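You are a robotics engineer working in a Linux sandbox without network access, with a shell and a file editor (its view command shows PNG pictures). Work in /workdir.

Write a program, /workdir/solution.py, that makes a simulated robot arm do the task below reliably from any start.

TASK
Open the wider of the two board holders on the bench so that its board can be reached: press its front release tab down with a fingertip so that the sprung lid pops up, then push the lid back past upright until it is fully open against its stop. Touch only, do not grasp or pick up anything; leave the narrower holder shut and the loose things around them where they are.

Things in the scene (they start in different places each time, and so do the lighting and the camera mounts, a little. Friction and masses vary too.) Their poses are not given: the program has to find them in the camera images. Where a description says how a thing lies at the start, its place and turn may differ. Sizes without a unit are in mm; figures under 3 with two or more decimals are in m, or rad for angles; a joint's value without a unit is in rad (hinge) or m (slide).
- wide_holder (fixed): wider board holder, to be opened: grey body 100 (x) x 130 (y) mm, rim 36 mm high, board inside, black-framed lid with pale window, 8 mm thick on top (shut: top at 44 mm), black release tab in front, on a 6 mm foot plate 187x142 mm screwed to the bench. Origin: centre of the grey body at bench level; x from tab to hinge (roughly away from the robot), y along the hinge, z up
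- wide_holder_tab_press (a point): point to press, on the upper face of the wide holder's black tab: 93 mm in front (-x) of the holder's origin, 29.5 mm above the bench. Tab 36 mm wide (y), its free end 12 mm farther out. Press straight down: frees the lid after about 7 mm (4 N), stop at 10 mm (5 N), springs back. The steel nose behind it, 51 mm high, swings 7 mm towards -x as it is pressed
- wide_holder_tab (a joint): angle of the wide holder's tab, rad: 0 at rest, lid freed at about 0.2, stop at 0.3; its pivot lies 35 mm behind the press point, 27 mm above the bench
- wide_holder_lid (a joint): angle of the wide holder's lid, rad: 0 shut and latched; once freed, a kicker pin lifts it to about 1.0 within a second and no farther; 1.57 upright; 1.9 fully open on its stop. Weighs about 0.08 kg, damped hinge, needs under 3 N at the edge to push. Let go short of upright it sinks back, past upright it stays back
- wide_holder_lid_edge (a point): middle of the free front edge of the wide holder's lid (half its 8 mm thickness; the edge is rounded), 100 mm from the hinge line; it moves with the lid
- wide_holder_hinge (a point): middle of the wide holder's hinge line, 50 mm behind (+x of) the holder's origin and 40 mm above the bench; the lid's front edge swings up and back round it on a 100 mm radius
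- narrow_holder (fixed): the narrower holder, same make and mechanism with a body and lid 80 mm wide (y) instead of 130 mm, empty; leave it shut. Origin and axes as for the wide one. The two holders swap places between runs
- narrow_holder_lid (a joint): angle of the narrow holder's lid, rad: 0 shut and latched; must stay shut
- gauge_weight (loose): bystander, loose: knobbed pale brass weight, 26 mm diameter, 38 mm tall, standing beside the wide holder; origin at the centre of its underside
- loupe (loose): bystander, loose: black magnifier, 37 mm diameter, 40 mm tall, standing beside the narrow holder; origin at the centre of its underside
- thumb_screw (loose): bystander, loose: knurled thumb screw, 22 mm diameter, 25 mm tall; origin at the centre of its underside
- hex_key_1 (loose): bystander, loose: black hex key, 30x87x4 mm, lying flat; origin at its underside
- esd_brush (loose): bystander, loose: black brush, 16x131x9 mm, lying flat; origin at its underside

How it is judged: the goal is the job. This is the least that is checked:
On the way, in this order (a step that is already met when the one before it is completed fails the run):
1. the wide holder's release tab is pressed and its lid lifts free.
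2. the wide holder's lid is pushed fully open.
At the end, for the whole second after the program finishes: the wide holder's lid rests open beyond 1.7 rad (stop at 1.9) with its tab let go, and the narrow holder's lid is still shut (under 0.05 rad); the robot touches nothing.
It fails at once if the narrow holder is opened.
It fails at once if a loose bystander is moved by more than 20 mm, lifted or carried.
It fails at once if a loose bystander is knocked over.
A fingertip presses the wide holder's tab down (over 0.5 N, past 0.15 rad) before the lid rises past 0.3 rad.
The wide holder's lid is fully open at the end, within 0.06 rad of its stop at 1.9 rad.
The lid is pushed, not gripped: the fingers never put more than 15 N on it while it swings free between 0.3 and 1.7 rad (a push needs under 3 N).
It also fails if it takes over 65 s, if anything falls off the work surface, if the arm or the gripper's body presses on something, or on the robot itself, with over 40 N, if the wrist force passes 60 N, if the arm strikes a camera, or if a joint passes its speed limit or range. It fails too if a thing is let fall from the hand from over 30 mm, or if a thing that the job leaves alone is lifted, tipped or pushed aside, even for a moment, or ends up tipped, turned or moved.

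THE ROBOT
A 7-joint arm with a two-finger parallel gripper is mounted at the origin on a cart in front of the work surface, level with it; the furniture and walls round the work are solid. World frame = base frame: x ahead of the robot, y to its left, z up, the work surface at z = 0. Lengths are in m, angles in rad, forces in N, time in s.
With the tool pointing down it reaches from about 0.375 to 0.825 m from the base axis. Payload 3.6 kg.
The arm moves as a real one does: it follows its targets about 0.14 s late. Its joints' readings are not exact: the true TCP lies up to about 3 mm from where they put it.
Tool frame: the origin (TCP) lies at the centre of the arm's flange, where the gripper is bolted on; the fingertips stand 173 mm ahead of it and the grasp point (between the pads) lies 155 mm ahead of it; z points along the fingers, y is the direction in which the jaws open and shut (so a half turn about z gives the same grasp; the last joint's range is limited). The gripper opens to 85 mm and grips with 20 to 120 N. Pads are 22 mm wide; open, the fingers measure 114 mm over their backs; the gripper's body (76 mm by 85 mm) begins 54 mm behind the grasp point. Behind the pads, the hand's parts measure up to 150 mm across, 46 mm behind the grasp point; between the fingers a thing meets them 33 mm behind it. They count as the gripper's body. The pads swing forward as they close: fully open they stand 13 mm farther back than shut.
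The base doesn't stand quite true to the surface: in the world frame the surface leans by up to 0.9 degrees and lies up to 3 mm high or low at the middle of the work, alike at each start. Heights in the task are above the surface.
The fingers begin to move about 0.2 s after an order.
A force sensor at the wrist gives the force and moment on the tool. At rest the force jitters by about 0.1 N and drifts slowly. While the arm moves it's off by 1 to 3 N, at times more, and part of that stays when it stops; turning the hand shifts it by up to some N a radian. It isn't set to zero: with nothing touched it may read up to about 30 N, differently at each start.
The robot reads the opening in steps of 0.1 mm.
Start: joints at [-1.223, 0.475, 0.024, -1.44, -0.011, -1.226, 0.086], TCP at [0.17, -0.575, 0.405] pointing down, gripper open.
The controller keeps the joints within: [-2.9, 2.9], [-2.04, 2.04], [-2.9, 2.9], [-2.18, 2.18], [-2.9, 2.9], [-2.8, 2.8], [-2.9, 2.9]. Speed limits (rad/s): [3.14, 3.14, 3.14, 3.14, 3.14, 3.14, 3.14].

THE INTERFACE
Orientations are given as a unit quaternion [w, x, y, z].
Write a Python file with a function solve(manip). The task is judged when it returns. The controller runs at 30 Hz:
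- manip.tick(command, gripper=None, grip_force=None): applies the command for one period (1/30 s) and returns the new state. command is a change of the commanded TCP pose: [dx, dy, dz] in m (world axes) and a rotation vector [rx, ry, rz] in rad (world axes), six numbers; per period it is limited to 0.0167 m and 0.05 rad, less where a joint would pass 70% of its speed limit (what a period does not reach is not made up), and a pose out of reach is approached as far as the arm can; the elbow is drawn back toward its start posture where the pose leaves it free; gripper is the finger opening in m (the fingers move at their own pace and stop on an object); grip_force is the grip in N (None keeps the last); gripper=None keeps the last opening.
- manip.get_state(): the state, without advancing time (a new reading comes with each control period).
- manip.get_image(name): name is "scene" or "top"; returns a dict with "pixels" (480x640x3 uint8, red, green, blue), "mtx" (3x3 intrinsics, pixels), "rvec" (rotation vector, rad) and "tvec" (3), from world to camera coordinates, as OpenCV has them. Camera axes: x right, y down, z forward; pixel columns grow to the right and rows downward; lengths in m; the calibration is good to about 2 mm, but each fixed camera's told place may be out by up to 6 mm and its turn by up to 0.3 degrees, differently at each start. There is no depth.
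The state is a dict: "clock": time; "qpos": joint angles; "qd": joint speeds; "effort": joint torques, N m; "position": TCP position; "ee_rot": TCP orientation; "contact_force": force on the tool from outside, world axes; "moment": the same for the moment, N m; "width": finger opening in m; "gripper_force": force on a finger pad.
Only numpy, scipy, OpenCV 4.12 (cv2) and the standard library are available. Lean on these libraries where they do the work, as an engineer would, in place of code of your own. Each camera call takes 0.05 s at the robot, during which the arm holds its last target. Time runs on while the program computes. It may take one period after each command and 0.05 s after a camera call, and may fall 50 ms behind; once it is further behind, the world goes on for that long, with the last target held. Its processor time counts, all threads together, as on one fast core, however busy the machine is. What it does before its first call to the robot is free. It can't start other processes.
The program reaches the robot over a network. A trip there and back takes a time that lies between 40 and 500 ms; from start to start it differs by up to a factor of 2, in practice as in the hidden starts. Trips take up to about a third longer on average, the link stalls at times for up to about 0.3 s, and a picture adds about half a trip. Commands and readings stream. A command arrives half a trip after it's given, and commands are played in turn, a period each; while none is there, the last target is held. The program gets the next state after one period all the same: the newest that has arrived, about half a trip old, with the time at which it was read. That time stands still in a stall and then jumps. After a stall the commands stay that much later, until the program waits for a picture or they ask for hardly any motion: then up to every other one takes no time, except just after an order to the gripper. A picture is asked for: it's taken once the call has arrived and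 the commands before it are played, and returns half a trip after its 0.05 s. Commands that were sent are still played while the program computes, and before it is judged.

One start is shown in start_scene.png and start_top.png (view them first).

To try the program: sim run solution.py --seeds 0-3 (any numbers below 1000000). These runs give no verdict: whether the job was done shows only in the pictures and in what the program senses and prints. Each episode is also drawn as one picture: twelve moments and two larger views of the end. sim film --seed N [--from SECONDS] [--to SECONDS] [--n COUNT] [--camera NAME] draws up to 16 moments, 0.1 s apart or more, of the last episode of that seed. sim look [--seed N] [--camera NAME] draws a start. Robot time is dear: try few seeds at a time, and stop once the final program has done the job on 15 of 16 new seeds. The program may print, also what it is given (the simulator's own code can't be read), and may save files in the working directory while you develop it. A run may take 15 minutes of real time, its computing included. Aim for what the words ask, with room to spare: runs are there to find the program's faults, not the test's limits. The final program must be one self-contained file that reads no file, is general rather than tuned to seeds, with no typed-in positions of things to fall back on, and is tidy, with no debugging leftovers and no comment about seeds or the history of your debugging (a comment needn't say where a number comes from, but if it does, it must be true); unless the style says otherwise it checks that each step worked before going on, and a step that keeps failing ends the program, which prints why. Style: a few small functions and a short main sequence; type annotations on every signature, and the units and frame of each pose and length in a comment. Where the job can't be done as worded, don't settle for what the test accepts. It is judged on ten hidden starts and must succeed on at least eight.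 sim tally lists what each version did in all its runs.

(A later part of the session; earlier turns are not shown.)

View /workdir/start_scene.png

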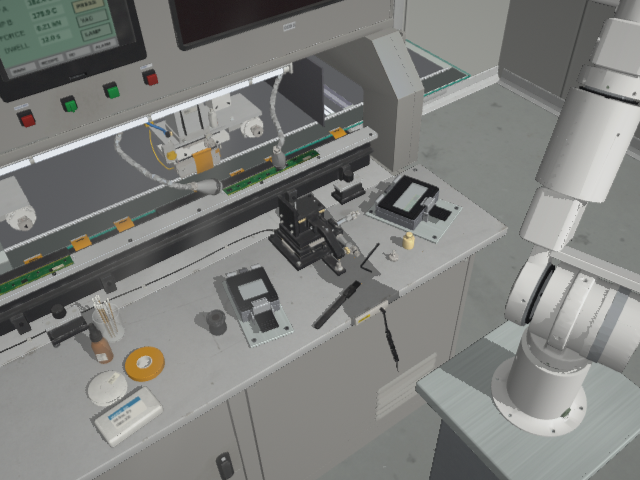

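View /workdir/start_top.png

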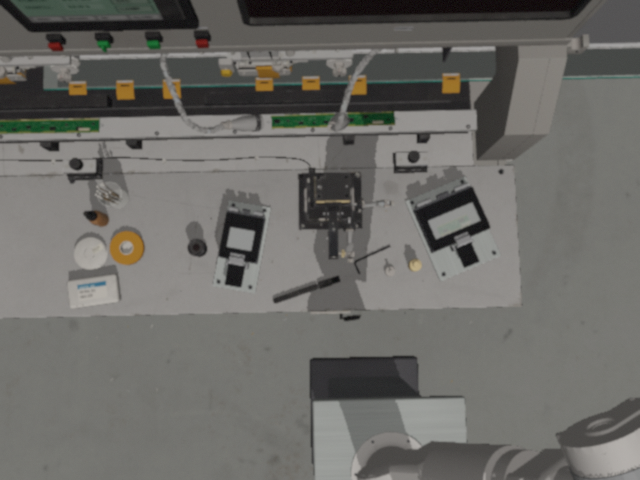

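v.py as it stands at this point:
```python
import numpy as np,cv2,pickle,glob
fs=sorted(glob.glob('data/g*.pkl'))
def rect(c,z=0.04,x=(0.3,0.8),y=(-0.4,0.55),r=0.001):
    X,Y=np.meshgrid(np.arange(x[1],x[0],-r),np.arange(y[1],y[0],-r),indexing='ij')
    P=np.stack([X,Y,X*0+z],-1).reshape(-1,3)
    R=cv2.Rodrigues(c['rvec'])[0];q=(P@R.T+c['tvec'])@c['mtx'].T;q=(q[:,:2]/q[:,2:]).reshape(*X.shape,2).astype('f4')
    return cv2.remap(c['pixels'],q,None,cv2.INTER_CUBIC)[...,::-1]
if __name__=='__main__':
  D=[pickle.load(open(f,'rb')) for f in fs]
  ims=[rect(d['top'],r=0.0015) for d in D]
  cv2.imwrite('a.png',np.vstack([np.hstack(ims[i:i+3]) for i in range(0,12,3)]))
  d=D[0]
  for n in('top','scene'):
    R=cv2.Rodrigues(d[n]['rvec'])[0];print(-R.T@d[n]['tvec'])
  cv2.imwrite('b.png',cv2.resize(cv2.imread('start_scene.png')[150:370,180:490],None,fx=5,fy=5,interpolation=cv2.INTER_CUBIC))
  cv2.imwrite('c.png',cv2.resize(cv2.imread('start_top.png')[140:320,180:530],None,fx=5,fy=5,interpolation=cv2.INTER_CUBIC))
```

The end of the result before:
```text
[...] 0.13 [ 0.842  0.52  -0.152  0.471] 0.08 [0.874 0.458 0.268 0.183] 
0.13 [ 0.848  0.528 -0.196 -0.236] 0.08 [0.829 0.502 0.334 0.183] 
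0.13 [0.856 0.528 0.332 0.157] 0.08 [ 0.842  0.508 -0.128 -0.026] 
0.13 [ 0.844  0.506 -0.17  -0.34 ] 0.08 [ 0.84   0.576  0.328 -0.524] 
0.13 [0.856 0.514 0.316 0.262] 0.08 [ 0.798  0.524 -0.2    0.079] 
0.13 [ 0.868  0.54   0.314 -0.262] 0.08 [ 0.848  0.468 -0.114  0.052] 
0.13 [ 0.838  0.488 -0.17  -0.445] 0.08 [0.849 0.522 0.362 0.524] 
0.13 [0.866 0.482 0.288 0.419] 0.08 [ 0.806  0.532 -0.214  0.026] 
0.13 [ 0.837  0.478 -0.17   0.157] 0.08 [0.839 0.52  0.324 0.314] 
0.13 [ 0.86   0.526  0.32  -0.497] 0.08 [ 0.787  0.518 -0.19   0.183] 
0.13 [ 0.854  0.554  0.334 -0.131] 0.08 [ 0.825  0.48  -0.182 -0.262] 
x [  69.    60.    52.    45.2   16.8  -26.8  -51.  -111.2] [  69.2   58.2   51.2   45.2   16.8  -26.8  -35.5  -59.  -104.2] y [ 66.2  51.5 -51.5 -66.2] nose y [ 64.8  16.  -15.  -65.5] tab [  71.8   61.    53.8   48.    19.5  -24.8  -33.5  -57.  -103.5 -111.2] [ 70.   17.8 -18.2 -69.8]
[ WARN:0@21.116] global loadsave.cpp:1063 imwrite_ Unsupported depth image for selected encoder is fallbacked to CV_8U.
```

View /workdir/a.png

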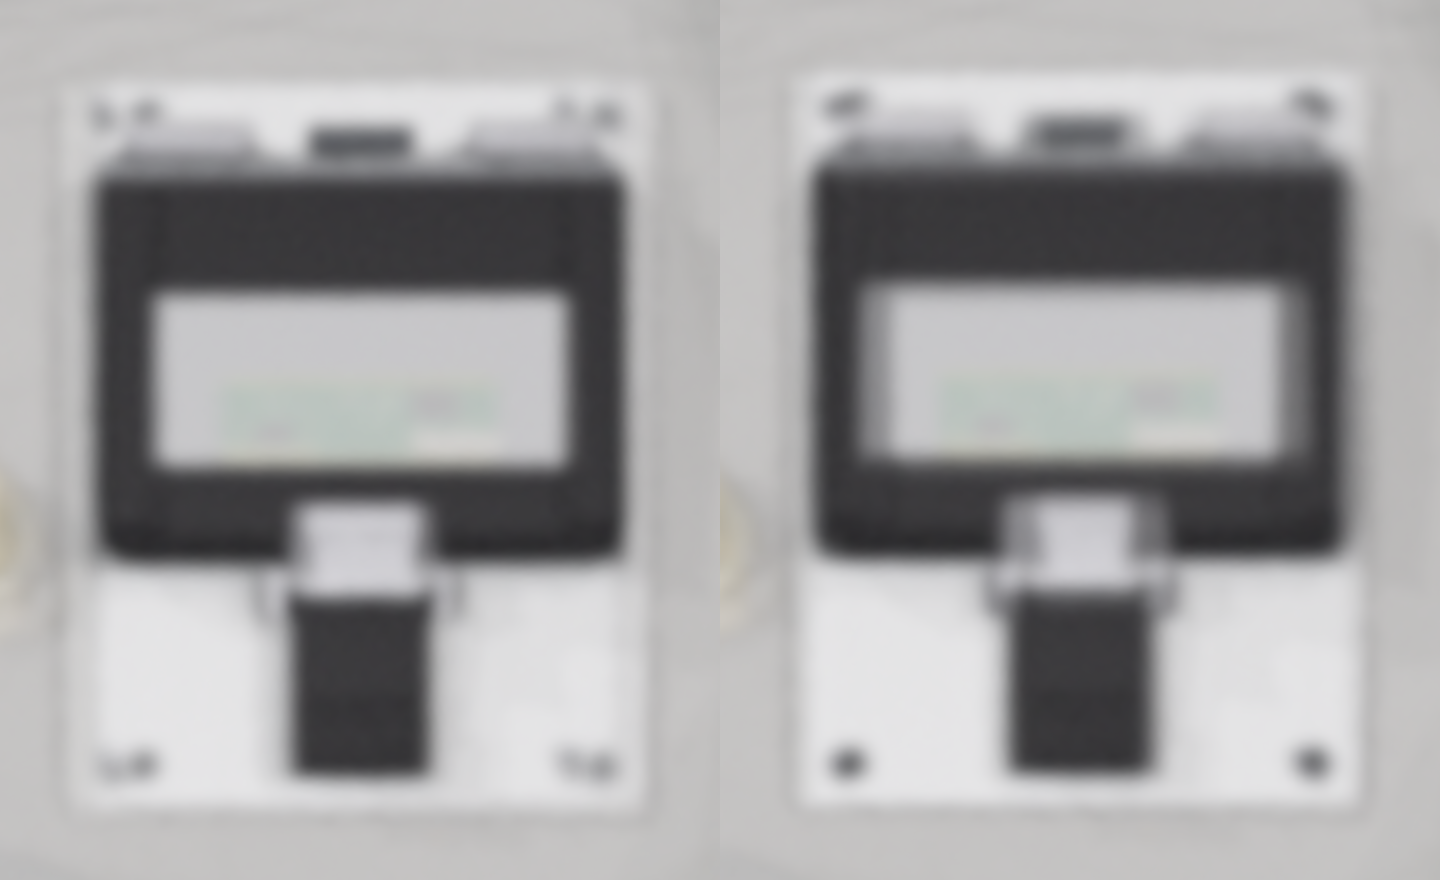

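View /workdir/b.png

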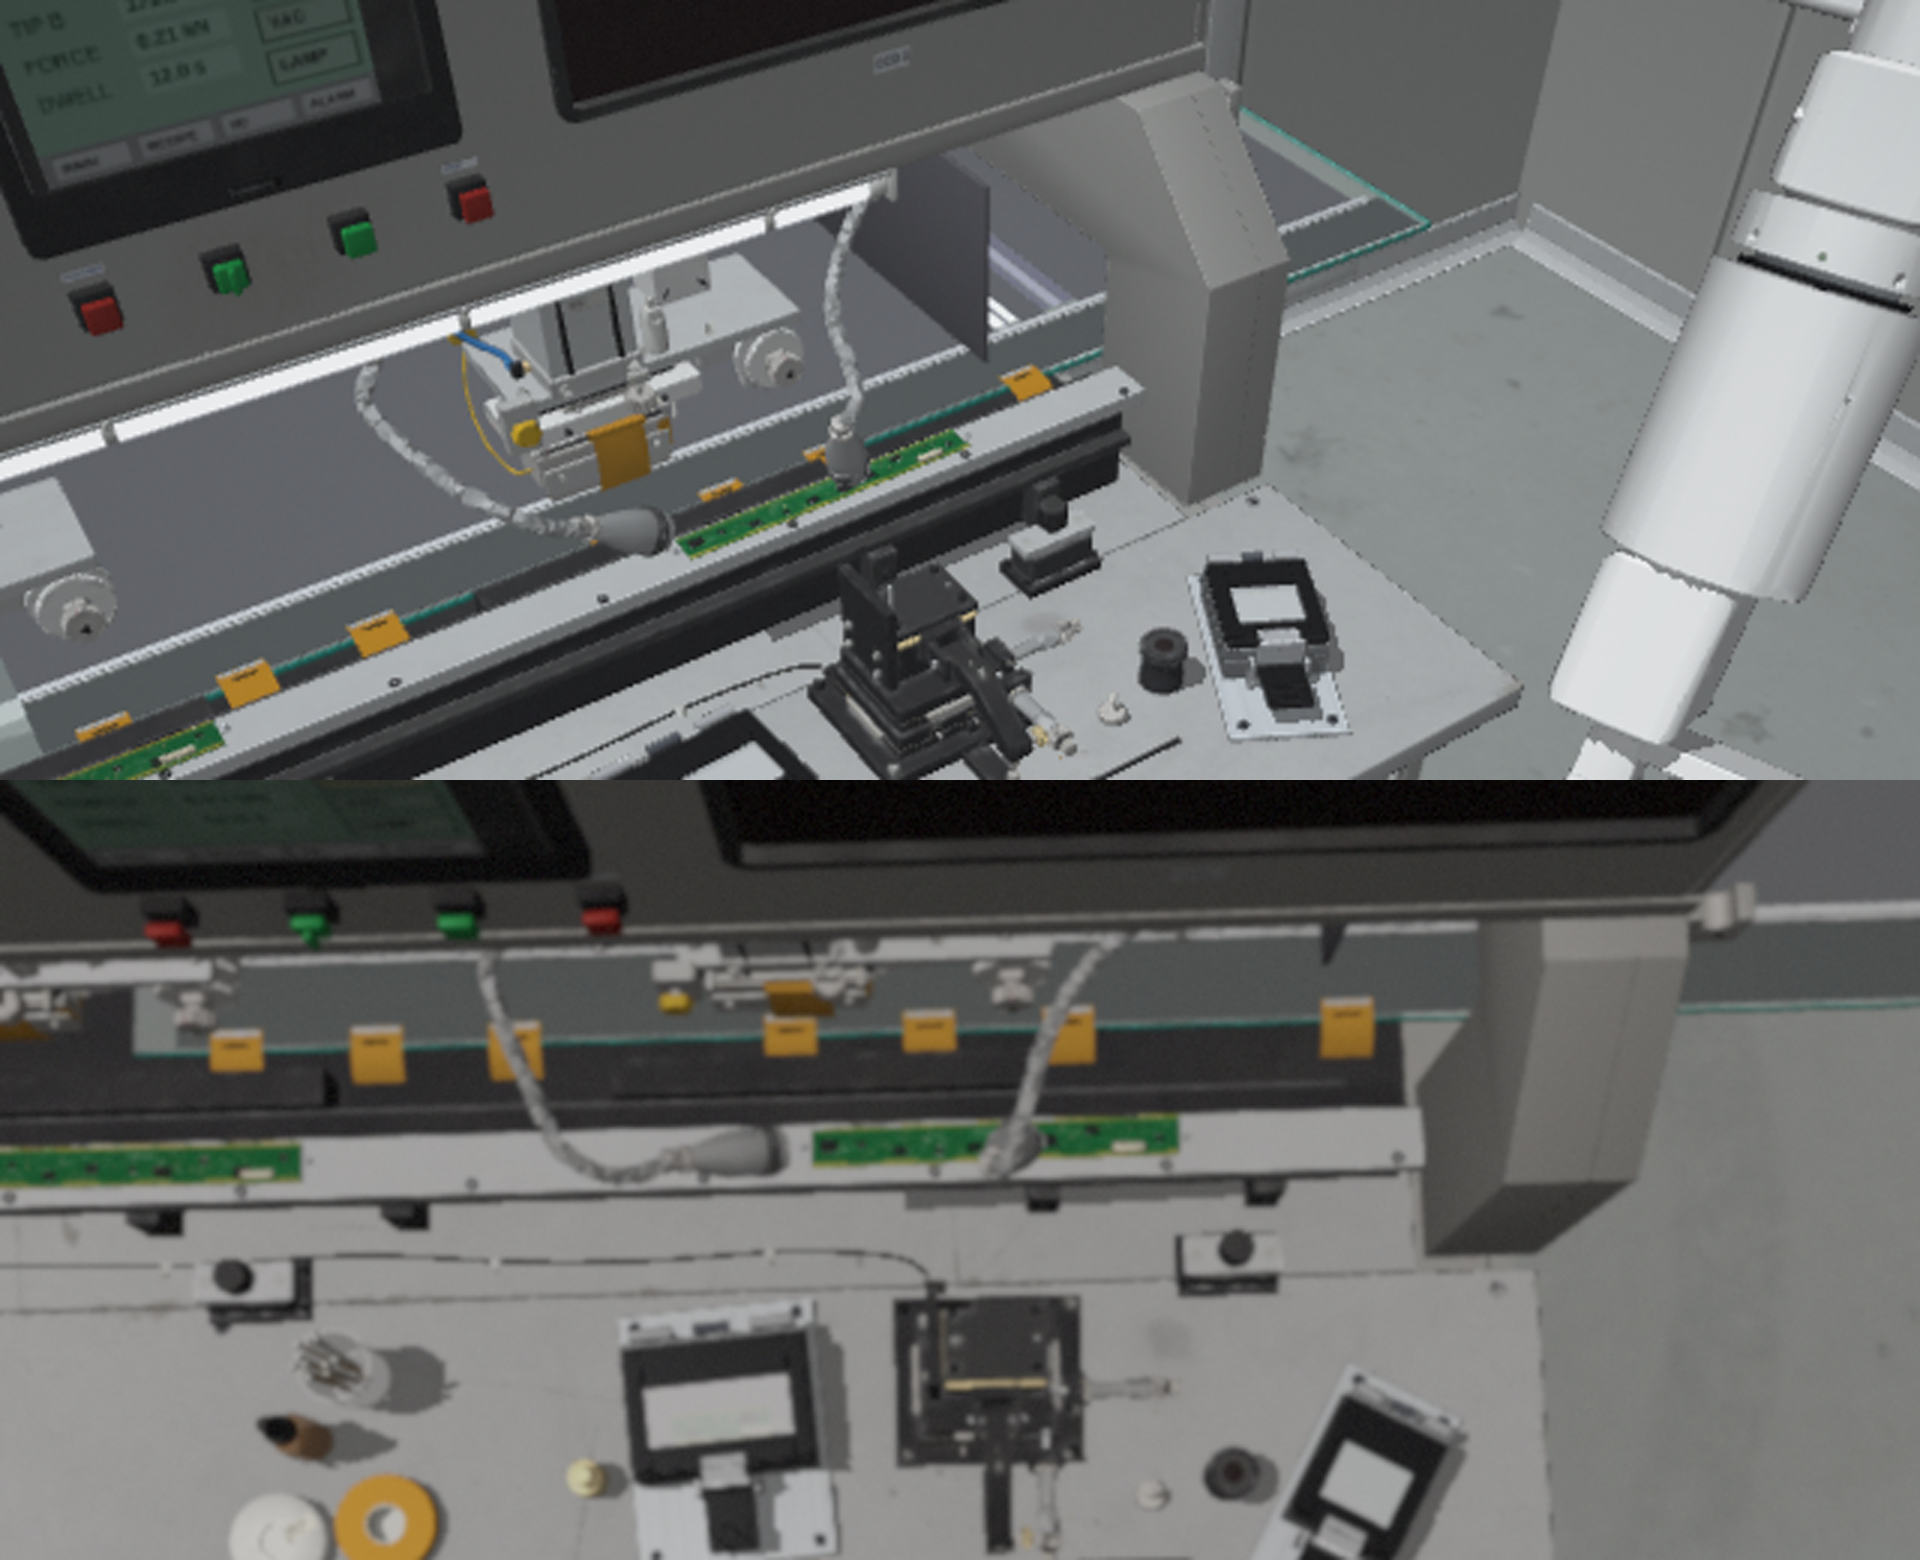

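```bash
cd /workdir; cat > t.py <<'E'
from v import *
d=pickle.load(open(fs[0],'rb'))
Pm=lambda c:c['mtx']@np.c_[cv2.Rodrigues(c['rvec'])[0],c['tvec']]
for n,a,b in [('button',(476,205),(600,920)),('lamp head',(640,530),(750,1150)),('neck',(500,510),(610,1175)),('neck top',(368,372),(487,960)),('lamp2',(845,450),(1010,1150)),('pillar knee',(1212,290),(1505,1185)),('pillar top',(1145,115),(1545,960)),('stage top',(880,555),(937,1300)),('stage brass',(935,630),(995,1385)),('rail',(1123,391),(1398,1157)),('clamp',(1050,508),(1236,1247))]:
    X=cv2.triangulatePoints(Pm(d['scene']),Pm(d['top']),np.array(a,float)/3,(np.array(b,float)-[0,780])/3);print(n,np.round((X[:3]/X[3]).ravel(),3))
E
python3 t.py
```

```text
button [0.768 0.32  0.39 ]
lamp head [0.711 0.268 0.142]
neck [0.683 0.359 0.215]
neck top [0.79  0.408 0.285]
lamp2 [0.706 0.097 0.146]
pillar knee [ 0.657 -0.212  0.203]
pillar top [ 0.762 -0.216  0.305]
stage top [0.603 0.141 0.134]
stage brass [0.56  0.111 0.078]
rail [ 0.708 -0.171  0.096]
clamp [ 0.658 -0.063  0.052]
```

```bash
cd /workdir; cat > solution.py <<'E'
"""Open the wide board holder: press its release tab, then push the lid back to its stop.

Lengths are in m, angles in rad, forces in N, times in s.
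World frame: the robot's base frame.
Holder frame: origin at the centre of the body at bench level, x from tab to hinge,
y along the hinge, z up.
"""
from typing import Any

import cv2
import numpy as np
from numpy.typing import ArrayLike
from scipy.ndimage import map_coordinates
from scipy.optimize import minimize
from scipy.spatial.transform import Rotation, Slerp

Manip = Any                          # the robot interface
Image = dict[str, np.ndarray]        # pixels and calibration, as get_image returns them
Holder = np.ndarray                  # holder pose, world frame: x, y (m), yaw (rad)
Pose = tuple[np.ndarray, Rotation]   # world frame: fingertip position (m), tool orientation

# The wide holder (m, holder frame; lid angles in rad).
HINGE = np.array([0.050, 0.0, 0.040])
LID_HALF_THICKNESS = 0.004
TAB_TOP = 0.0295
PRESS_X = -0.096                     # the pad covers the press point and clears the nose
PUSH_RADIUS = 0.086                  # from the hinge to the lid's front frame bar
LID_STOP = 1.9

# The hand (m, tool frame) and its motion.
FINGERTIP = np.array([0.0, 0.0, 0.173])
PAD_HALF_WIDTH = 0.011
TRAVEL_Z = 0.23                      # m, world frame: fingertip height over all bench things
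PERIOD = 1 / 30                      # s
ATTEMPTS = 3


class StepFailed(Exception):
    """A step of the job could not be completed."""


# ---------------------------------------------------------------- seeing

def to_world(holder: Holder, points: ArrayLike) -> np.ndarray:
    """Points (m) from the holder frame to the world frame."""
    return Rotation.from_euler("z", holder[2]).apply(points) + [holder[0], holder[1], 0.0]


def brightness(image: Image, points: np.ndarray) -> np.ndarray:
    """Grey values of the image at points (N x 3, m, world frame)."""
    rays = (Rotation.from_rotvec(image["rvec"]).apply(points) + image["tvec"]) @ image["mtx"].T
    grey = cv2.cvtColor(image["pixels"], cv2.COLOR_RGB2GRAY)
    return map_coordinates(grey, rays[:, 1::-1].T / rays[:, 2], np.float32, order=1, mode="nearest")


def shut_pattern(x: np.ndarray, y: np.ndarray) -> tuple[np.ndarray, np.ndarray]:
    """The shut holder from above at x, y (m, holder frame): where it is pale, and its extent."""
    lid = (x > -0.051) & (x < 0.045) & (abs(y) < 0.065)
    window = (x > -0.0275) & (x < 0.016) & (abs(y) < 0.051)
    nose = (x < -0.036) & (abs(y) < 0.016)
    tab = (x > -0.105) & (x < -0.060) & (abs(y) < 0.018)
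    return ~(lid & ~window & ~nose | tab), (x > -0.112) & (x < 0.052) & (abs(y) < 0.071)


def search_holder(image: Image) -> Holder:
    """Rough pose of the wide holder: best template match in a bird's-eye view of the bench."""
    cell, half = 0.003, 45           # m per cell; cells from the template's centre to its side
    x, y = np.mgrid[0.2:0.9:cell, -0.7:0.7:cell]   # m, world frame: the arm's reach, with a rim
    plane = np.c_[x.ravel(), y.ravel(), np.full(x.size, HINGE[2] + LID_HALF_THICKNESS)]
    view = brightness(image, plane).reshape(x.shape)
    u, v = np.mgrid[-half:half + 1, -half:half + 1] * cell
    matches = []
    for yaw in np.radians(np.arange(-60, 61, 4)):
        c, s = np.cos(yaw), np.sin(yaw)
        pale, extent = np.float32(shut_pattern(c * u + s * v, c * v - s * u))
        scores = cv2.matchTemplate(view, pale, cv2.TM_CCOEFF_NORMED, mask=extent)
        _, score, _, (col, row) = cv2.minMaxLoc(np.nan_to_num(scores, posinf=0.0))
        matches.append((score, x[row + half, 0], y[0, col + half], yaw))
    return np.array(max(matches)[1:])


def refine_holder(image: Image, guess: Holder) -> tuple[Holder, float]:
    """Pose of the shut holder as this camera sees it, and the correlation of the fit."""
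    x, y = np.mgrid[-0.112:0.052:0.002, -0.070:0.071:0.002].reshape(2, -1)   # m, holder frame
    pale, _ = shut_pattern(x, y)
    points = np.c_[x, y, np.where(x < -0.060, TAB_TOP, HINGE[2] + LID_HALF_THICKNESS)]
    fit = minimize(lambda pose: -np.corrcoef(pale, brightness(image, to_world(pose, points)))[0, 1],
                   guess, method="Nelder-Mead",
                   options={"initial_simplex": guess + np.eye(4, 3) * [0.005, 0.005, 0.04],
                            "xatol": 2e-4})
    return fit.x, -fit.fun


def lid_point(angle: float, radius: ArrayLike, y: ArrayLike, lift: float) -> np.ndarray:
    """Points (m, holder frame) on the lid: radius from the hinge, lift over its mid-plane."""
    shut = np.stack(np.broadcast_arrays(-np.asarray(radius), y, lift), axis=-1)
    return HINGE + Rotation.from_euler("y", angle).apply(shut)


# ---------------------------------------------------------------- moving

def fingertip_pose(state: dict[str, Any]) -> Pose:
    """The fingertip pose that a state reports."""
    rotation = Rotation.from_quat(state["ee_rot"], scalar_first=True)
    return state["position"] + rotation.apply(FINGERTIP), rotation


def hand_pose(holder: Holder, tip: ArrayLike, tilt: float = 0.0) -> Pose:
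    """Fingertip at tip (m, holder frame), pointing down and tilted towards the holder's +x."""
    return to_world(holder, tip), Rotation.from_euler("xyz", [np.pi, -tilt, holder[2]])


def settle(manip: Manip, duration: float = 0.3) -> dict[str, Any]:
    """Wait for all commands to be played (a picture does that) and for the arm to stop."""
    manip.get_image("top")
    state = manip.tick(np.zeros(6))
    end = state["clock"] + duration
    while state["clock"] < end:
        state = manip.tick(np.zeros(6))
    return state


def follow(manip: Manip, path: list[Pose], speed: float) -> dict[str, Any]:
    """From rest, move smoothly through path at a mean speed (m/s), and come to rest."""
    tips, turns = zip(fingertip_pose(manip.get_state()), *path)
    tips, turns = np.array(tips), Rotation.concatenate(turns)
    lengths = np.maximum(np.linalg.norm(np.diff(tips, axis=0), axis=1),
                         0.3 * (turns[1:] * turns[:-1].inv()).magnitude())   # 0.3 m per rad
    knots = np.r_[0.0, np.cumsum(lengths + 1e-6)]
    ticks = int(knots[-1] / speed / PERIOD) + 8
    along = knots[-1] * (1 - np.cos(np.linspace(0, np.pi, ticks))) / 2
    turns = Slerp(knots, turns)(along)
    flange = np.transpose([np.interp(along, knots, axis) for axis in tips.T]) - turns.apply(FINGERTIP)
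    for command in np.c_[np.diff(flange, axis=0), (turns[1:] * turns[:-1].inv()).as_rotvec()]:
        manip.tick(command, gripper=0.0)
    return settle(manip)


def swing(start: Pose, goal: Pose) -> list[Pose]:
    """A path that goes up, round the robot's base at travel height, and down to goal."""
    ends = [complex(*pose[0][:2]) for pose in (start, goal)]
    share = np.linspace(0, 1, 20)
    arc = ends[0] * (ends[1] / ends[0]) ** share
    turns = Slerp([0, 1], Rotation.concatenate([start[1], goal[1]]))(share)
    return [(np.array([p.real, p.imag, TRAVEL_Z]), turn) for p, turn in zip(arc, turns)] + [goal]


def push_pose(holder: Holder, angle: float) -> Pose:
    """The pose that puts the fingertip's leading corner on the lid's underside at this angle."""
    tilt = np.interp(angle, [1.0, 1.7], [0.15, 0.45])   # keeps the wrist back from the machine
    corner = lid_point(angle, PUSH_RADIUS, 0.0, -LID_HALF_THICKNESS)
    return hand_pose(holder, corner - PAD_HALF_WIDTH * np.array([np.cos(tilt), 0, np.sin(tilt)]), tilt)
E
cat > wrap.py <<'E'

import pickle, time
class Rec:
    def __init__(s,m): s.m=m; s.log=[]; s.imgs=[]; s.last=None
    def tick(s,c,**k):
        st=s.m.tick(c,**k); s.log.append((np.array(c),st)); return st
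    def get_state(s): return s.m.get_state()
    def get_image(s,n):
        i=s.m.get_image(n)
        if n=='scene': s.imgs.append((s.m.get_state()['clock'],s.last,i))
        else: s.last=i
        return i
_solve=solve
def solve(manip):
    r=Rec(manip)
    try: _solve(r)
    finally:
        f=f'/workdir/data/r{time.time_ns()}.pkl'; pickle.dump((r.log,r.imgs),open(f,'wb')); print(f)
E
cat > exp.py <<'E'

def solve(manip):
    top=manip.get_image('top'); sc=manip.get_image('scene')
    h,s=refine_holder(top,search_holder(top)); print(h,s,refine_holder(sc,h))
    st=settle(manip); home=fingertip_pose(st)
    def loc(st):
        p=fingertip_pose(st)[0]; return np.round(1e3*Rotation.from_euler('z',-h[2]).apply(p-[h[0],h[1],0]),1)
    def snap(): manip.get_image('top'); manip.get_image('scene')
    g=hand_pose(h,[PRESS_X,0,.07])
    st=follow(manip,swing(home,g),.25); print(st['clock'],loc(st),st['width'],st['qpos'])
    st=follow(manip,[hand_pose(h,[PRESS_X,0,.042])],.05); print(st['clock'],loc(st))
    snap()
    f0=st['contact_force']
    for i in range(24):
        for k in range(3): manip.tick([0,0,-.0004,0,0,0])
        st=settle(manip,.25); f=st['contact_force']-f0; print(st['clock'],loc(st),f.round(1))
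        if f[2]>9: break
    snap()
    st=follow(manip,[hand_pose(h,[PRESS_X,0,.11])],.08); snap()
    st=follow(manip,[push_pose(h,a) for a in np.linspace(1,1.7,12)],.06); print(st['clock'],loc(st),st['qpos']); snap()
    f0=st['contact_force']
    for i in range(20):
        d=push_pose(h,1.72+.02*i)[0]-push_pose(h,1.7+.02*i)[0]
        for k in range(3): manip.tick(np.r_[d/3,0,0,0])
        st=settle(manip,.25); f=st['contact_force']-f0; print(st['clock'],round(1.72+.02*i,2),loc(st),f.round(1))
        if np.linalg.norm(f)>5: break
    snap()
    st=follow(manip,[push_pose(h,1.5)]+swing(push_pose(h,1.5),home),.25); snap()
E
cat solution.py exp.py wrap.py > dev.py
cat > tv.py <<'E'
from solution import *
import pickle,glob,time
for f in sorted(glob.glob('data/g*')):
    d=pickle.load(open(f,'rb'));t=time.process_time()
    g=search_holder(d['top']);h,s=refine_holder(d['top'],g);h2,s2=refine_holder(d['scene'],h)
    print(h.round(4),round(s,2),((h2-h)*1e3).round(1),round(s2,2),round(time.process_time()-t,2))
E
python3 tv.py && sim run dev.py --seeds 0
```

```text
[0.5589 0.3056 0.0876] 0.87 [-10.3   7.5   1.2] 0.82 0.65
[ 0.5201 -0.1536  0.4824] 0.88 [ 5.6 -4.1 -8.2] 0.83 0.65
[ 0.529  -0.1972 -0.2085] 0.89 [ 6.4  1.8 -9.1] 0.77 0.63
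[0.528  0.3325 0.1665] 0.9 [-11.1  -1.   -5.8] 0.81 0.63
[ 0.5069 -0.1703 -0.329 ] 0.89 [ 9.8 -3.4 -3. ] 0.74 0.62
[0.5158 0.3155 0.2579] 0.91 [ 7.6  4.4 -0.9] 0.81 0.64
[ 0.5416  0.3139 -0.2571] 0.92 [ 3.9  2.4 17.6] 0.8 0.62
[ 0.4897 -0.1701 -0.4191] 0.88 [-10.3   2.4  -8.4] 0.68 0.63
[0.4836 0.2891 0.4331] 0.93 [ 9.6 -0.5 -5.9] 0.81 0.63
[ 0.4786 -0.1699  0.1801] 0.89 [-9.3  1.3 -8. ] 0.81 0.63
[ 0.5258  0.3204 -0.4973] 0.9 [2.1 0.6 1.7] 0.83 0.63
[ 0.5553  0.3334 -0.1512] 0.89 [2.  2.7 9.3] 0.83 0.64
seed 0: ran (51.96 s, 0.41 s of it while the program computed)
  peaks (forces smoothed over 0.04 s; joint_speed as a share of its limit): {'wrist_N': 13.83, 'joint_speed': 0.2}
  printed:
    [0.52796799 0.33247458 0.1665378 ] 0.8962780097352782 (array([0.5168214 , 0.33149683, 0.16074973]), np.float64(0.8079803692285692))
    7.9083 [-100.    -1.7   71.4] 0.0 [ 0.57410448  0.50815711  0.19754035 -1.86694845 -0.14212087 -0.78097183
      0.6870148 ]
    9.5333 [-95.6  -0.2  42.2]
    11.2083 [-95.7  -0.2  41. ] [-0.2  0.3  0. ]
    11.975 [-95.6  -0.1  39.8] [-0.1 -0.1  0. ]
    12.875 [-95.6  -0.2  38.6] [-0.2  0.4  0.2]
    13.6667 [-95.6  -0.1  37.4] [-0.1  0.3  0.1]
    14.5333 [-95.6  -0.1  36.2] [-0.   0.3  0.4]
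    15.3583 [-95.6  -0.1  35. ] [-0.1  0.1  0.1]
    16.2917 [-95.6  -0.1  33.8] [-0.3  0.3  0.1]
    17.15 [-95.6  -0.1  32.6] [-0.4  0.  -0. ]
    18.0 [-95.6  -0.1  31.4] [-0.2  0.4  0.1]
    18.9 [-95.5  -0.1  30.2] [-0.2  0.1  0. ]
    19.6833 [-95.7  -0.2  29.1] [-0.5  0.3  2.6]
    20.5083 [-95.7  -0.2  27.8] [-1.4 -0.1  3.3]
    21.3417 [-95.7  -0.2  26.6] [-1.3 -0.   4.2]
    22.3583 [-95.6  -0.1  25.4] [-2.4 -0.4  4.9]
    23.3333 [-95.5  -0.1  24.3] [-2.  -0.8  5.4]
    24.3083 [-95.4  -0.2  23.1] [-1.5 -0.6  5.9]
    25.1583 [-95.2  -0.2  22.1] [-1.7 -1.   6.6]
    25.9833 [-95.1  -0.1  21.6] [-3.6 -1.5 13.7]
    34.0333 [ 47.2  -0.  121. ] [ 0.90138189  0.59342829 -0.27690787 -1.76326217 -0.17337369 -0.41643479
      0.6791372 ]
    35.8 1.72 [ 4.890e+01 -1.000e-01  1.209e+02] [ 0.3 -0.2 -0. ]
    36.6667 1.74 [ 50.6   0.  120.6] [ 0.2 -0.1 -0.1]
    37.575 1.76 [ 52.2   0.3 120.3] [ 0.3 -0.4  0.2]
    38.4 1.78 [ 54.3  -0.7 120.3] [ 0.3 -0.4  0.2]
    39.3417 1.8 [5.570e+01 1.000e-01 1.198e+02] [0.5 0.  0.1]
    40.1833 1.82 [ 5.740e+01 -1.000e-01  1.195e+02] [ 0.6  0.3 -0.2]
    40.9833 1.84 [5.910e+01 1.000e-01 1.191e+02] [ 0.2  0.2 -0.2]
    41.775 1.86 [6.080e+01 1.000e-01 1.187e+02] [ 0.2  0.2 -0. ]
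    42.6 1.88 [ 61.2   0.4 118.6] [-7.5 -3.8  7.4]
    /workdir/data/r1799221494885909916.pkl
seed 0 drawn, picture: /workdir/pics/film_13_0.png
1 run
```

View /workdir/pics/film_13_0.png

```bash
cd /workdir; cat > si.py <<'E'
import pickle,glob,sys,cv2,numpy as np
from solution import *
f=sys.argv[1] if len(sys.argv)>1 else sorted(glob.glob('data/r*'))[-1]
log,imgs=pickle.load(open(f,'rb'))
h,_=refine_holder(imgs[0][1],search_holder(imgs[0][1]))
rows=[]
for k in(1,2):
    r=[]
    for im in imgs:
        c=im[k];q=cv2.projectPoints(to_world(h,[[-.01,0,.07]]),c['rvec'],c['tvec'],c['mtx'],None)[0].ravel()
        r.append(cv2.resize(cv2.getRectSubPix(c['pixels'],(150,150),tuple(q))[...,::-1],None,fx=3,fy=3,interpolation=cv2.INTER_CUBIC))
    rows.append(r)
n=len(imgs);m=(n+3)//4*4
rows=[r+[r[0]*0]*(m-n) for r in rows]
cv2.imwrite('a.png',np.vstack([np.hstack(r[i:i+4]) for i in range(0,m,4) for r in rows]))
E
python3 si.py
```

View /workdir/a.png

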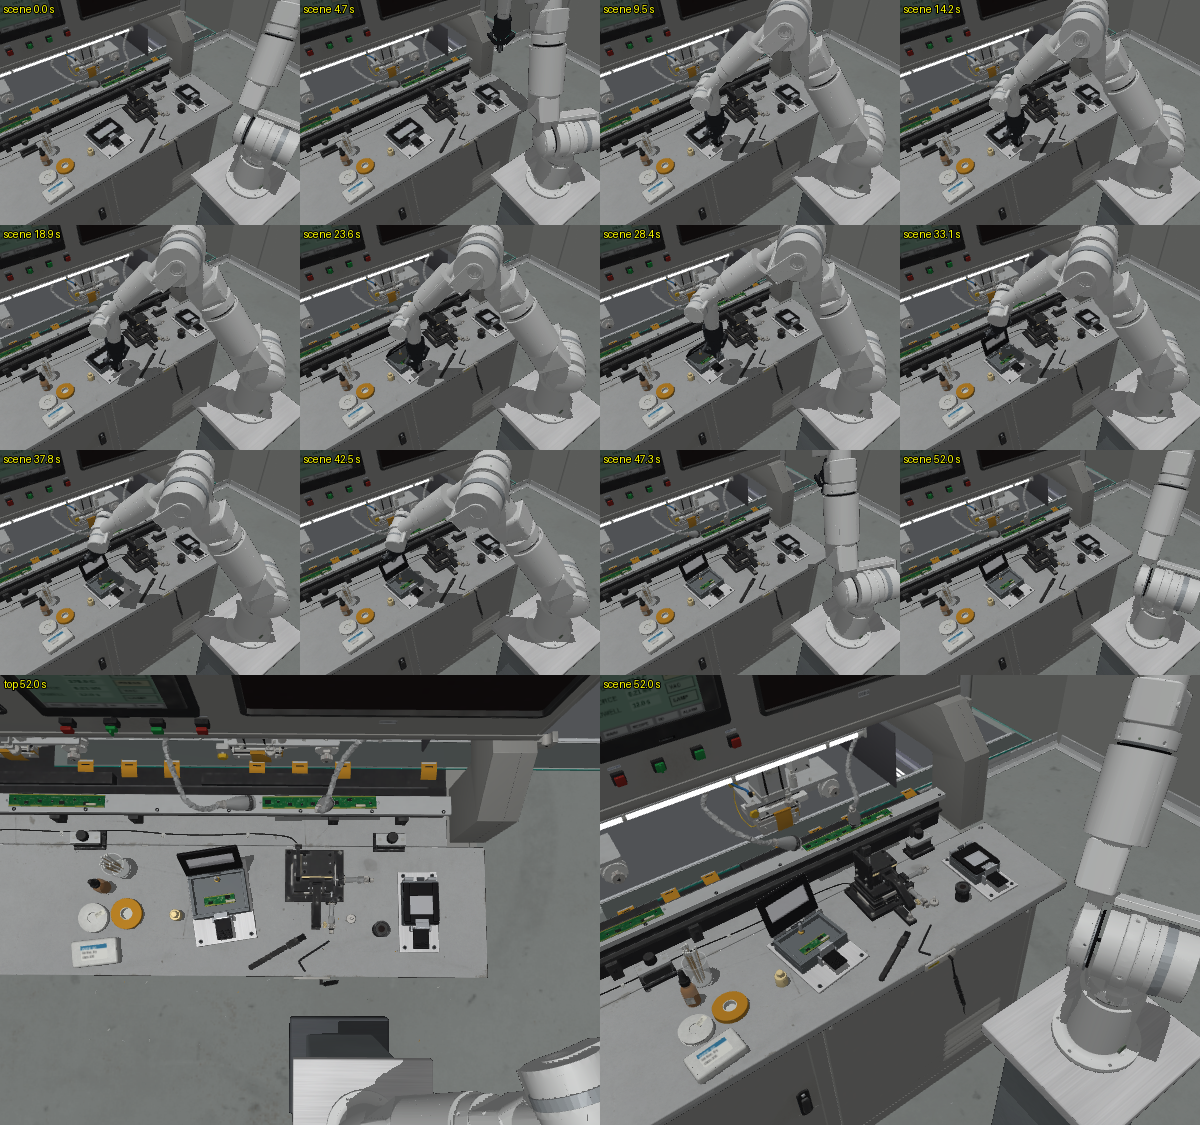

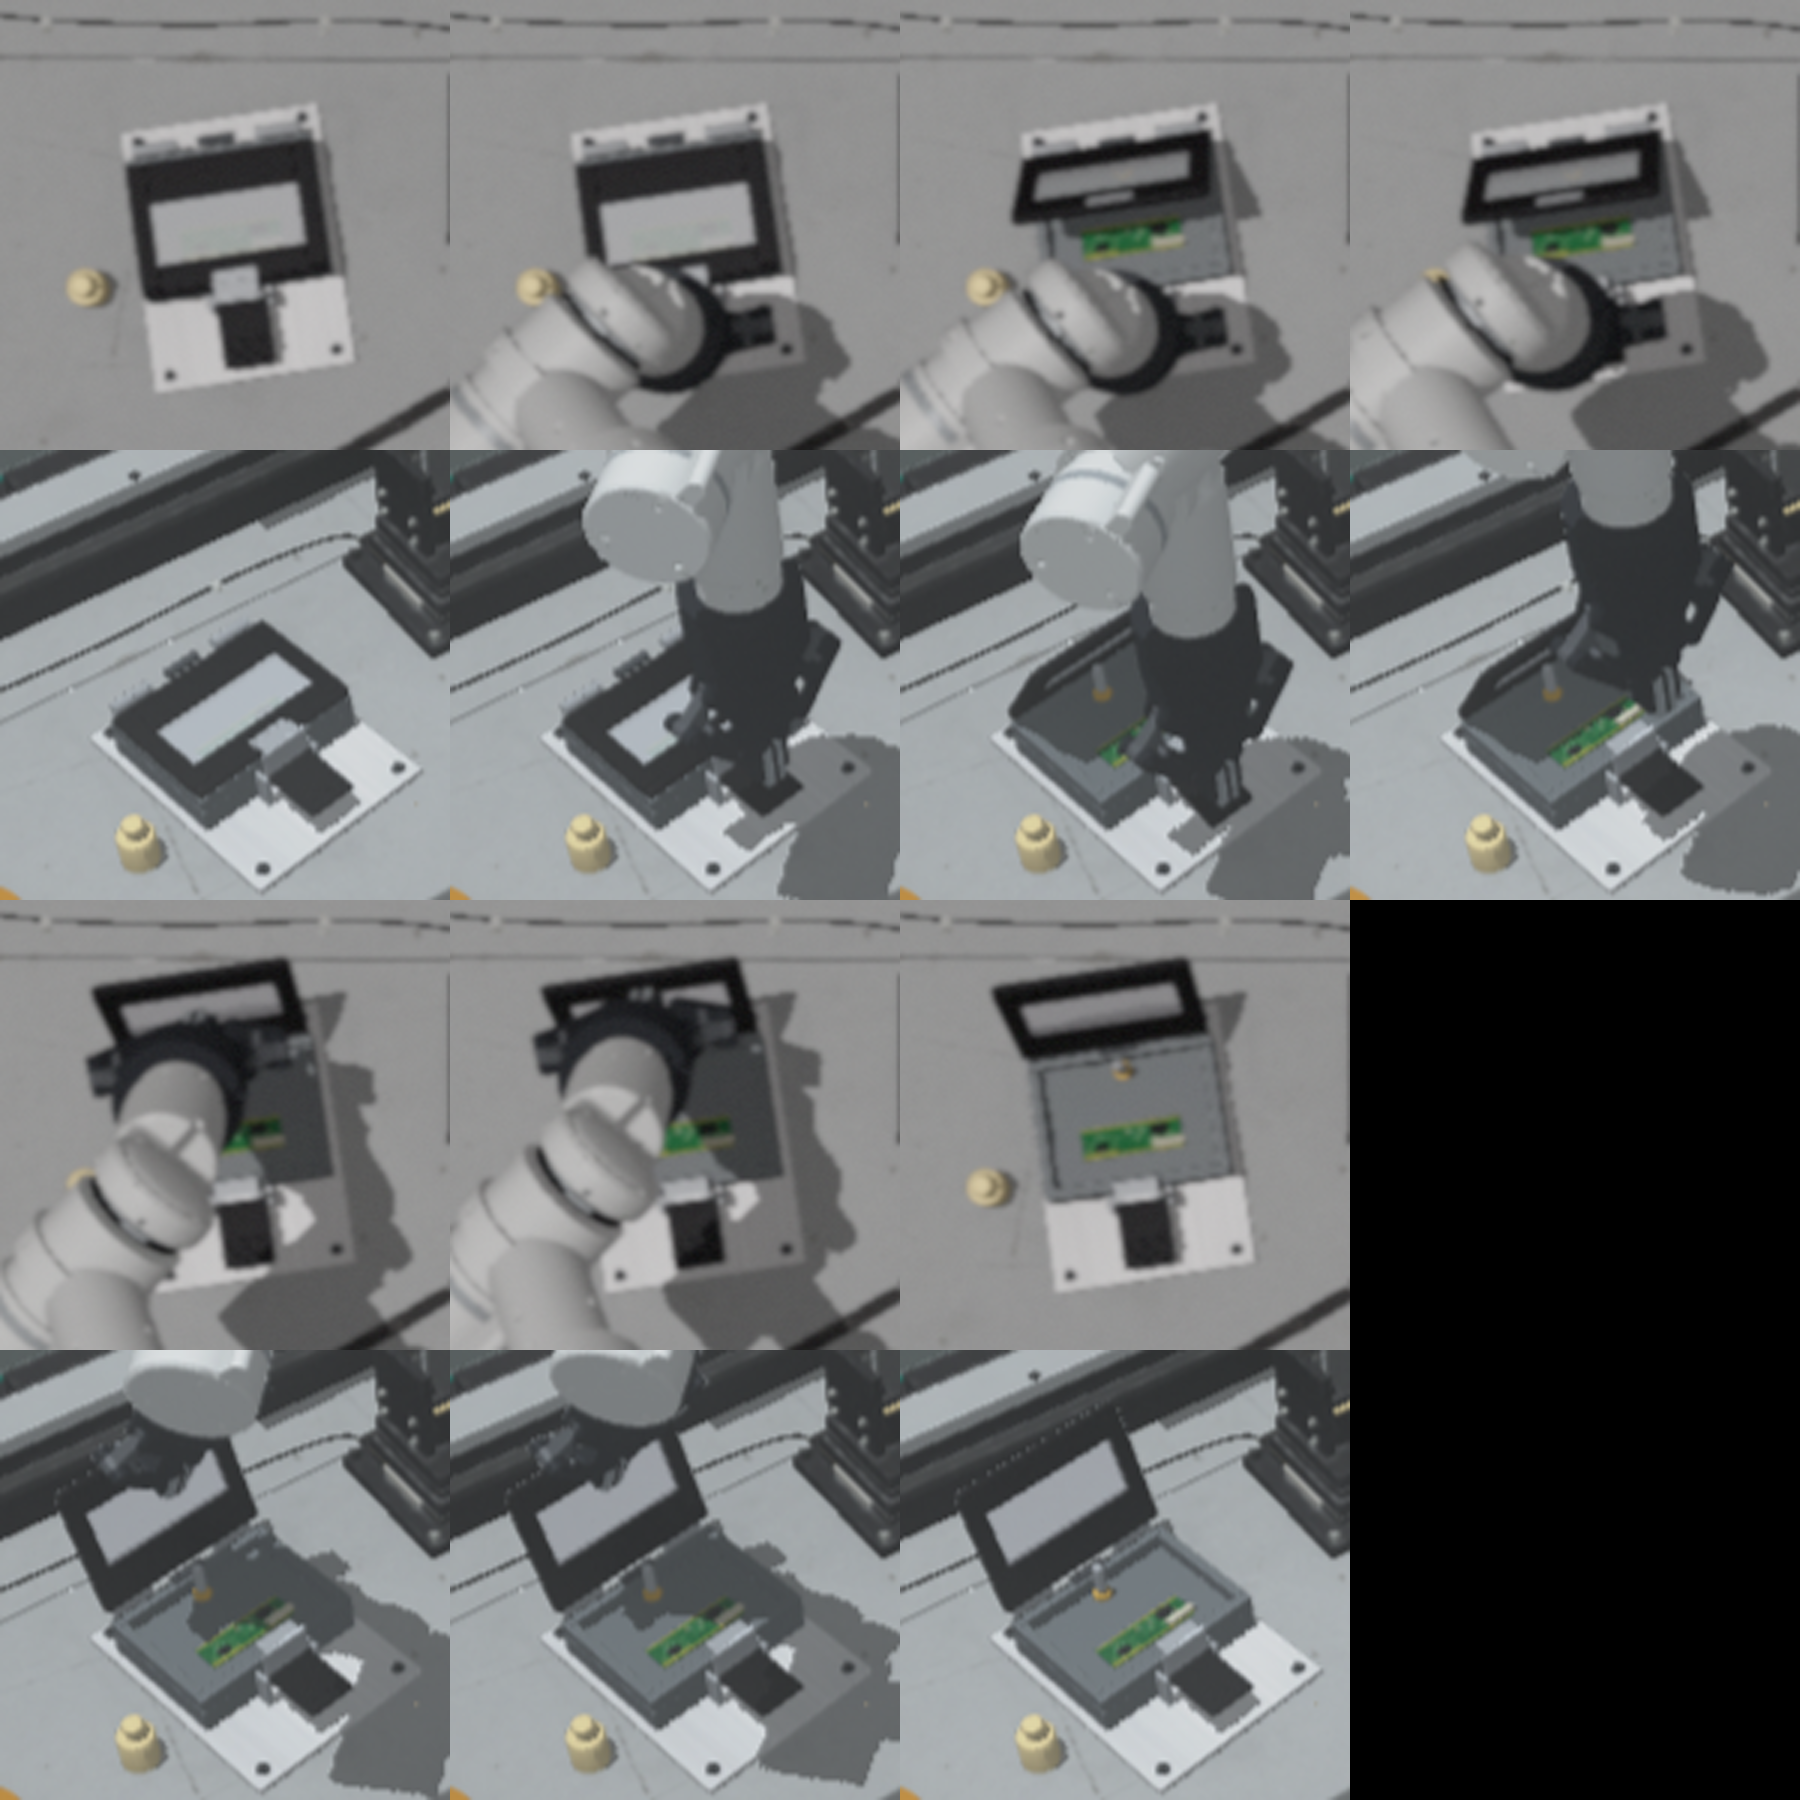

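```bash
cd /workdir; python3 - <<'E'
s=open('solution.py').read()
s=s.replace('''Pose = tuple[np.ndarray, Rotation]   # world frame: fingertip position (m), tool orientation
''','''Views = dict[str, Holder]            # the holder's pose as each camera sees it
Pose = tuple[np.ndarray, Rotation]   # world frame: fingertip position (m), tool orientation
''')
s=s.replace('''LID_STOP = 1.9
''','''READY = (PRESS_X, 0.0, 0.110)        # fingertip over the tab, in front of the raised lid
LID_STOP = 1.9
''')
s=s.replace('''PERIOD = 1 / 30                      # s
ATTEMPTS = 3
''','''FAST, SLOW = 0.28, 0.07              # m/s: mean speeds in the open and near the holder
PERIOD = 1 / 30                      # s
ATTEMPTS = 2
''')
s=s.replace('''def lid_point(''','''def find_holder(manip: Manip) -> tuple[Holder, Views]:
    """Pose of the wide holder, averaged over the cameras to lessen their mounting errors."""
    for _ in range(ATTEMPTS):
        top_image, scene_image = manip.get_image("top"), manip.get_image("scene")
        top, top_fit = refine_holder(top_image, search_holder(top_image))
        scene, scene_fit = refine_holder(scene_image, top)
        if top_fit > 0.7:
            if scene_fit < 0.5 or np.linalg.norm((scene - top)[:2]) > 0.03:
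                return top, {"top": top}
            return (2 * top + scene) / 3, {"top": top, "scene": scene}
    raise StepFailed(f"the shut wide holder is not to be seen (best match {top_fit:.2f})")


def lid_point(''')
s=s.replace('''

# ---------------------------------------------------------------- moving
''','''

def lid_angle(images: dict[str, Image], views: Views) -> float:
    """The lid angle (rad) at which its pale window and black frame best match the images."""
    radius, y = np.mgrid[0.012:0.099:0.002, -0.062:0.063:0.004].reshape(2, -1)   # m, on the lid
    window = (radius > 0.034) & (radius < 0.0775) & (abs(y) < 0.051)
    angles = np.arange(0.0, 2.1, 0.01)
    points = np.concatenate([lid_point(angle, radius, y, 0.0) for angle in angles])
    contrast = np.zeros(len(angles))
    for name, holder in views.items():
        grey = brightness(images[name], to_world(holder, points)).reshape(len(angles), -1)
        grey = np.log(grey + 10)     # ratios, so that shadows matter little
        contrast += grey[:, window].mean(axis=1) - grey[:, ~window].mean(axis=1)
    return float(angles[contrast.argmax()])


# ---------------------------------------------------------------- moving
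''')
s=s.replace('''        manip.tick(command, gripper=0.0)
    return settle(manip)
''','''        manip.tick(command, gripper=0.0)
    miss = np.linalg.norm(fingertip_pose(settle(manip))[0] - tips[-1])
    if miss > 0.015:
        raise StepFailed(f"the arm stopped {miss * 1000:.0f} mm from its goal")
''')
s=s.replace("speed: float) -> dict[str, Any]:","speed: float) -> None:")
s=s.replace('''def settle(manip: Manip, duration: float = 0.3)''','def settle(manip: Manip)').replace('state["clock"] + duration','state["clock"] + 0.3')
i=s.index('def swing');j=s.index('def push_pose')
s=s[:i]+'''def swing_to(manip: Manip, goal: Pose) -> None:
    """Go up, round the robot's base at travel height, and down to goal."""
    start = fingertip_pose(manip.get_state())
    first, last = complex(*start[0][:2]), complex(*goal[0][:2])
    share = np.linspace(0, 1, 20)
    arc = first * (last / first) ** share
    turns = Slerp([0, 1], Rotation.concatenate([start[1], goal[1]]))(share)
    path = [(np.array([p.real, p.imag, TRAVEL_Z]), turn) for p, turn in zip(arc, turns)]
    follow(manip, path + [goal], FAST)


def feel_along(manip: Manip, direction: np.ndarray, distance: float, speed: float,
               limit: float) -> bool:
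    """From rest, creep along a unit vector (world frame) for at most distance (m) at speed (m/s).

    Slows down under load, because readings come late. True if the load reached limit (N).
    """
    state = manip.get_state()
    unloaded, last_clock = state["contact_force"], -np.inf
    while distance > 0:
        load = (unloaded - state["contact_force"]) @ direction
        if load > limit:
            return True
        step = np.interp(load, [1.0, 4.0], [speed, 0.001]) * PERIOD
        if state["clock"] == last_clock:   # the link has stalled: don't go on blind
            step = 0.0
        last_clock = state["clock"]
        state = manip.tick(np.r_[step * direction, 0.0, 0.0, 0.0])
        distance -= step
    return False


# ---------------------------------------------------------------- the job

def look_at_lid(manip: Manip, holder: Holder, views: Views) -> float:
    """Swing the arm out of the cameras' way and measure the lid angle (rad)."""
    tip, rotation = hand_pose(holder, (PRESS_X, 0.0, TRAVEL_Z))
    aside = Rotation.from_euler("z", -0.6)
    swing_to(manip, (aside.apply(tip), aside * rotation))
    return lid_angle({name: manip.get_image(name) for name in views}, views)


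def release_lid(manip: Manip, holder: Holder, views: Views) -> float:
    """Press the tab down with the shut fingers; return the angle (rad) the lid pops up to."""
    x, above, lowest = PRESS_X, 0.056, 0.012   # m, holder frame: over the nose, over the foot plate
    for attempt in range(ATTEMPTS):
        swing_to(manip, hand_pose(holder, READY))
        follow(manip, [hand_pose(holder, (x, 0.0, above))], SLOW)
        met = feel_along(manip, np.array([0.0, 0.0, -1.0]), above - lowest, 0.006, 8.0 + 4.0 * attempt)
        height = fingertip_pose(manip.get_state())[0][2]
        follow(manip, [hand_pose(holder, (x, 0.0, above))], SLOW)
        angle = look_at_lid(manip, holder, views)
        print(f"pressed down to {height * 1000:.1f} mm; lid at {angle:.2f} rad")
        if angle > 0.6:
            return angle
        x += -0.010 if met else 0.010   # stopped on or near the nose, or missed the tab's end
    raise StepFailed("the lid did not pop up when the tab was pressed")


'''+s[j:]+'''

def push_lid_open(manip: Manip, holder: Holder, views: Views, angle: float) -> None:
    """Push the lid from angle (rad) past upright and on until its stop is felt."""
    near_stop = LID_STOP - 0.14
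    backwards = Rotation.from_euler("yz", [near_stop, holder[2]]).apply([0.0, 0.0, 1.0])
    for _ in range(ATTEMPTS):
        swing_to(manip, hand_pose(holder, READY))
        arc = np.linspace(min(angle, 1.5), near_stop, 16)
        follow(manip, [push_pose(holder, a) for a in arc], SLOW)
        met = feel_along(manip, backwards, 0.028, 0.0025, 3.5)
        follow(manip, [push_pose(holder, 1.4), hand_pose(holder, READY)], 2 * SLOW)
        angle = look_at_lid(manip, holder, views)
        print(f"pushed, stop {'felt' if met else 'not felt'}; lid at {angle:.2f} rad")
        if abs(angle - LID_STOP) < 0.06:
            return
        if angle < 0.6:
            raise StepFailed("the lid fell shut again")
    raise StepFailed("the lid does not stay open against its stop")


def solve(manip: Manip) -> None:
    """Find the wide holder, release its lid and push it fully open."""
    try:
        holder, views = find_holder(manip)
        angle = release_lid(manip, holder, views)
        push_lid_open(manip, holder, views, angle)
        print("done: the wide holder is open")
    except StepFailed as reason:
        print(f"gave up: {reason}")
'''
open('solution.py','w').write(s)
E
cat > tl.py <<'E'
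from solution import *
import pickle,glob,time
log,imgs=pickle.load(open(sorted(glob.glob('data/r*'))[0],'rb'))
t=refine_holder(imgs[0][1],search_holder(imgs[0][1]))[0];s=refine_holder(imgs[0][2],t)[0]
for c,a,b in imgs:
    I=dict(top=a,scene=b);t0=time.process_time();print(c,[round(lid_angle(I,v),2) for v in(dict(top=t,scene=s),dict(top=t),dict(scene=s))],time.process_time()-t0)
for f in sorted(glob.glob('data/g*')):
    d=pickle.load(open(f,'rb'));t=refine_holder(d['top'],search_holder(d['top']))[0];s=refine_holder(d['scene'],t)[0];print(lid_angle(d,dict(top=t,scene=s)),end=' ')
E
python3 tl.py
cat > an.py <<'E'
from solution import *
import pickle,glob,sys
np.set_printoptions(suppress=True,linewidth=200)
for f in sorted(glob.glob('data/r*'))[-int(sys.argv[1]):]:
    log,imgs=pickle.load(open(f,'rb'))
    t,ts=refine_holder(imgs[0][1],search_holder(imgs[0][1]));s,ss=refine_holder(imgs[0][2],t);h=(2*t+s)/3
    P=np.array([Rotation.from_euler('z',-h[2]).apply(fingertip_pose(st)[0]-[h[0],h[1],0]) for _,st in log])*1e3
    F=np.array([st['contact_force'] for _,st in log]);Q=np.array([st['qpos'] for _,st in log]);T=np.array([st['clock'] for _,st in log])
    i=P[:,2].argmin();near=(abs(P[:,1])<8)&(P[:,2]<135);j=np.where(near,P[:,0],-999).argmax()
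    k=np.argmax(P[:,2]<54);k0=np.argmax(near&(P[:,0]>-40));k1=np.argmax(near&(P[:,0]>48))
    print(f[-12:],h.round(3),'fit %.2f %.2f'%(ts,ss),'d',((s-t)[:2]*1e3).round(0),'low',P[i].round(1),'Fz %.1f'%(F[i-20:i+20,2].max()-F[k,2]),'far',P[j].round(1),'Fswing %.1f'%np.linalg.norm(F[k0:k1]-F[k0],axis=1).max(),'Fstop %.1f'%np.linalg.norm(F[j-20:j+20]-F[j-60],axis=1).max(),'q',abs(Q).max(0).round(1),'T %.0f'%T[-1],[[round(lid_angle(dict(top=a,scene=b),v),2) for v in(dict(top=t),dict(scene=s))] for _,a,b in imgs[1:]])
E
```

```text
0.7167 [0.07, 0.07, 0.07] 0.3218370250000002
10.3833 [0.08, 0.08, 0.08] 0.3003736130000001
26.8667 [0.99, 1.03, 1.39] 0.3138418110000001
29.9833 [1.01, 1.03, 1.88] 0.31316193699999983
34.9083 [1.87, 1.87, 1.82] 0.34897766600000013
43.5 [1.89, 1.89, 1.86] 0.30178322599999996
50.5333 [1.87, 1.87, 1.88] 0.31429424100000025
0.07 0.06 0.07 0.07 0.07 0.07 0.08 0.08 0.07 0.07 0.08 0.08
```

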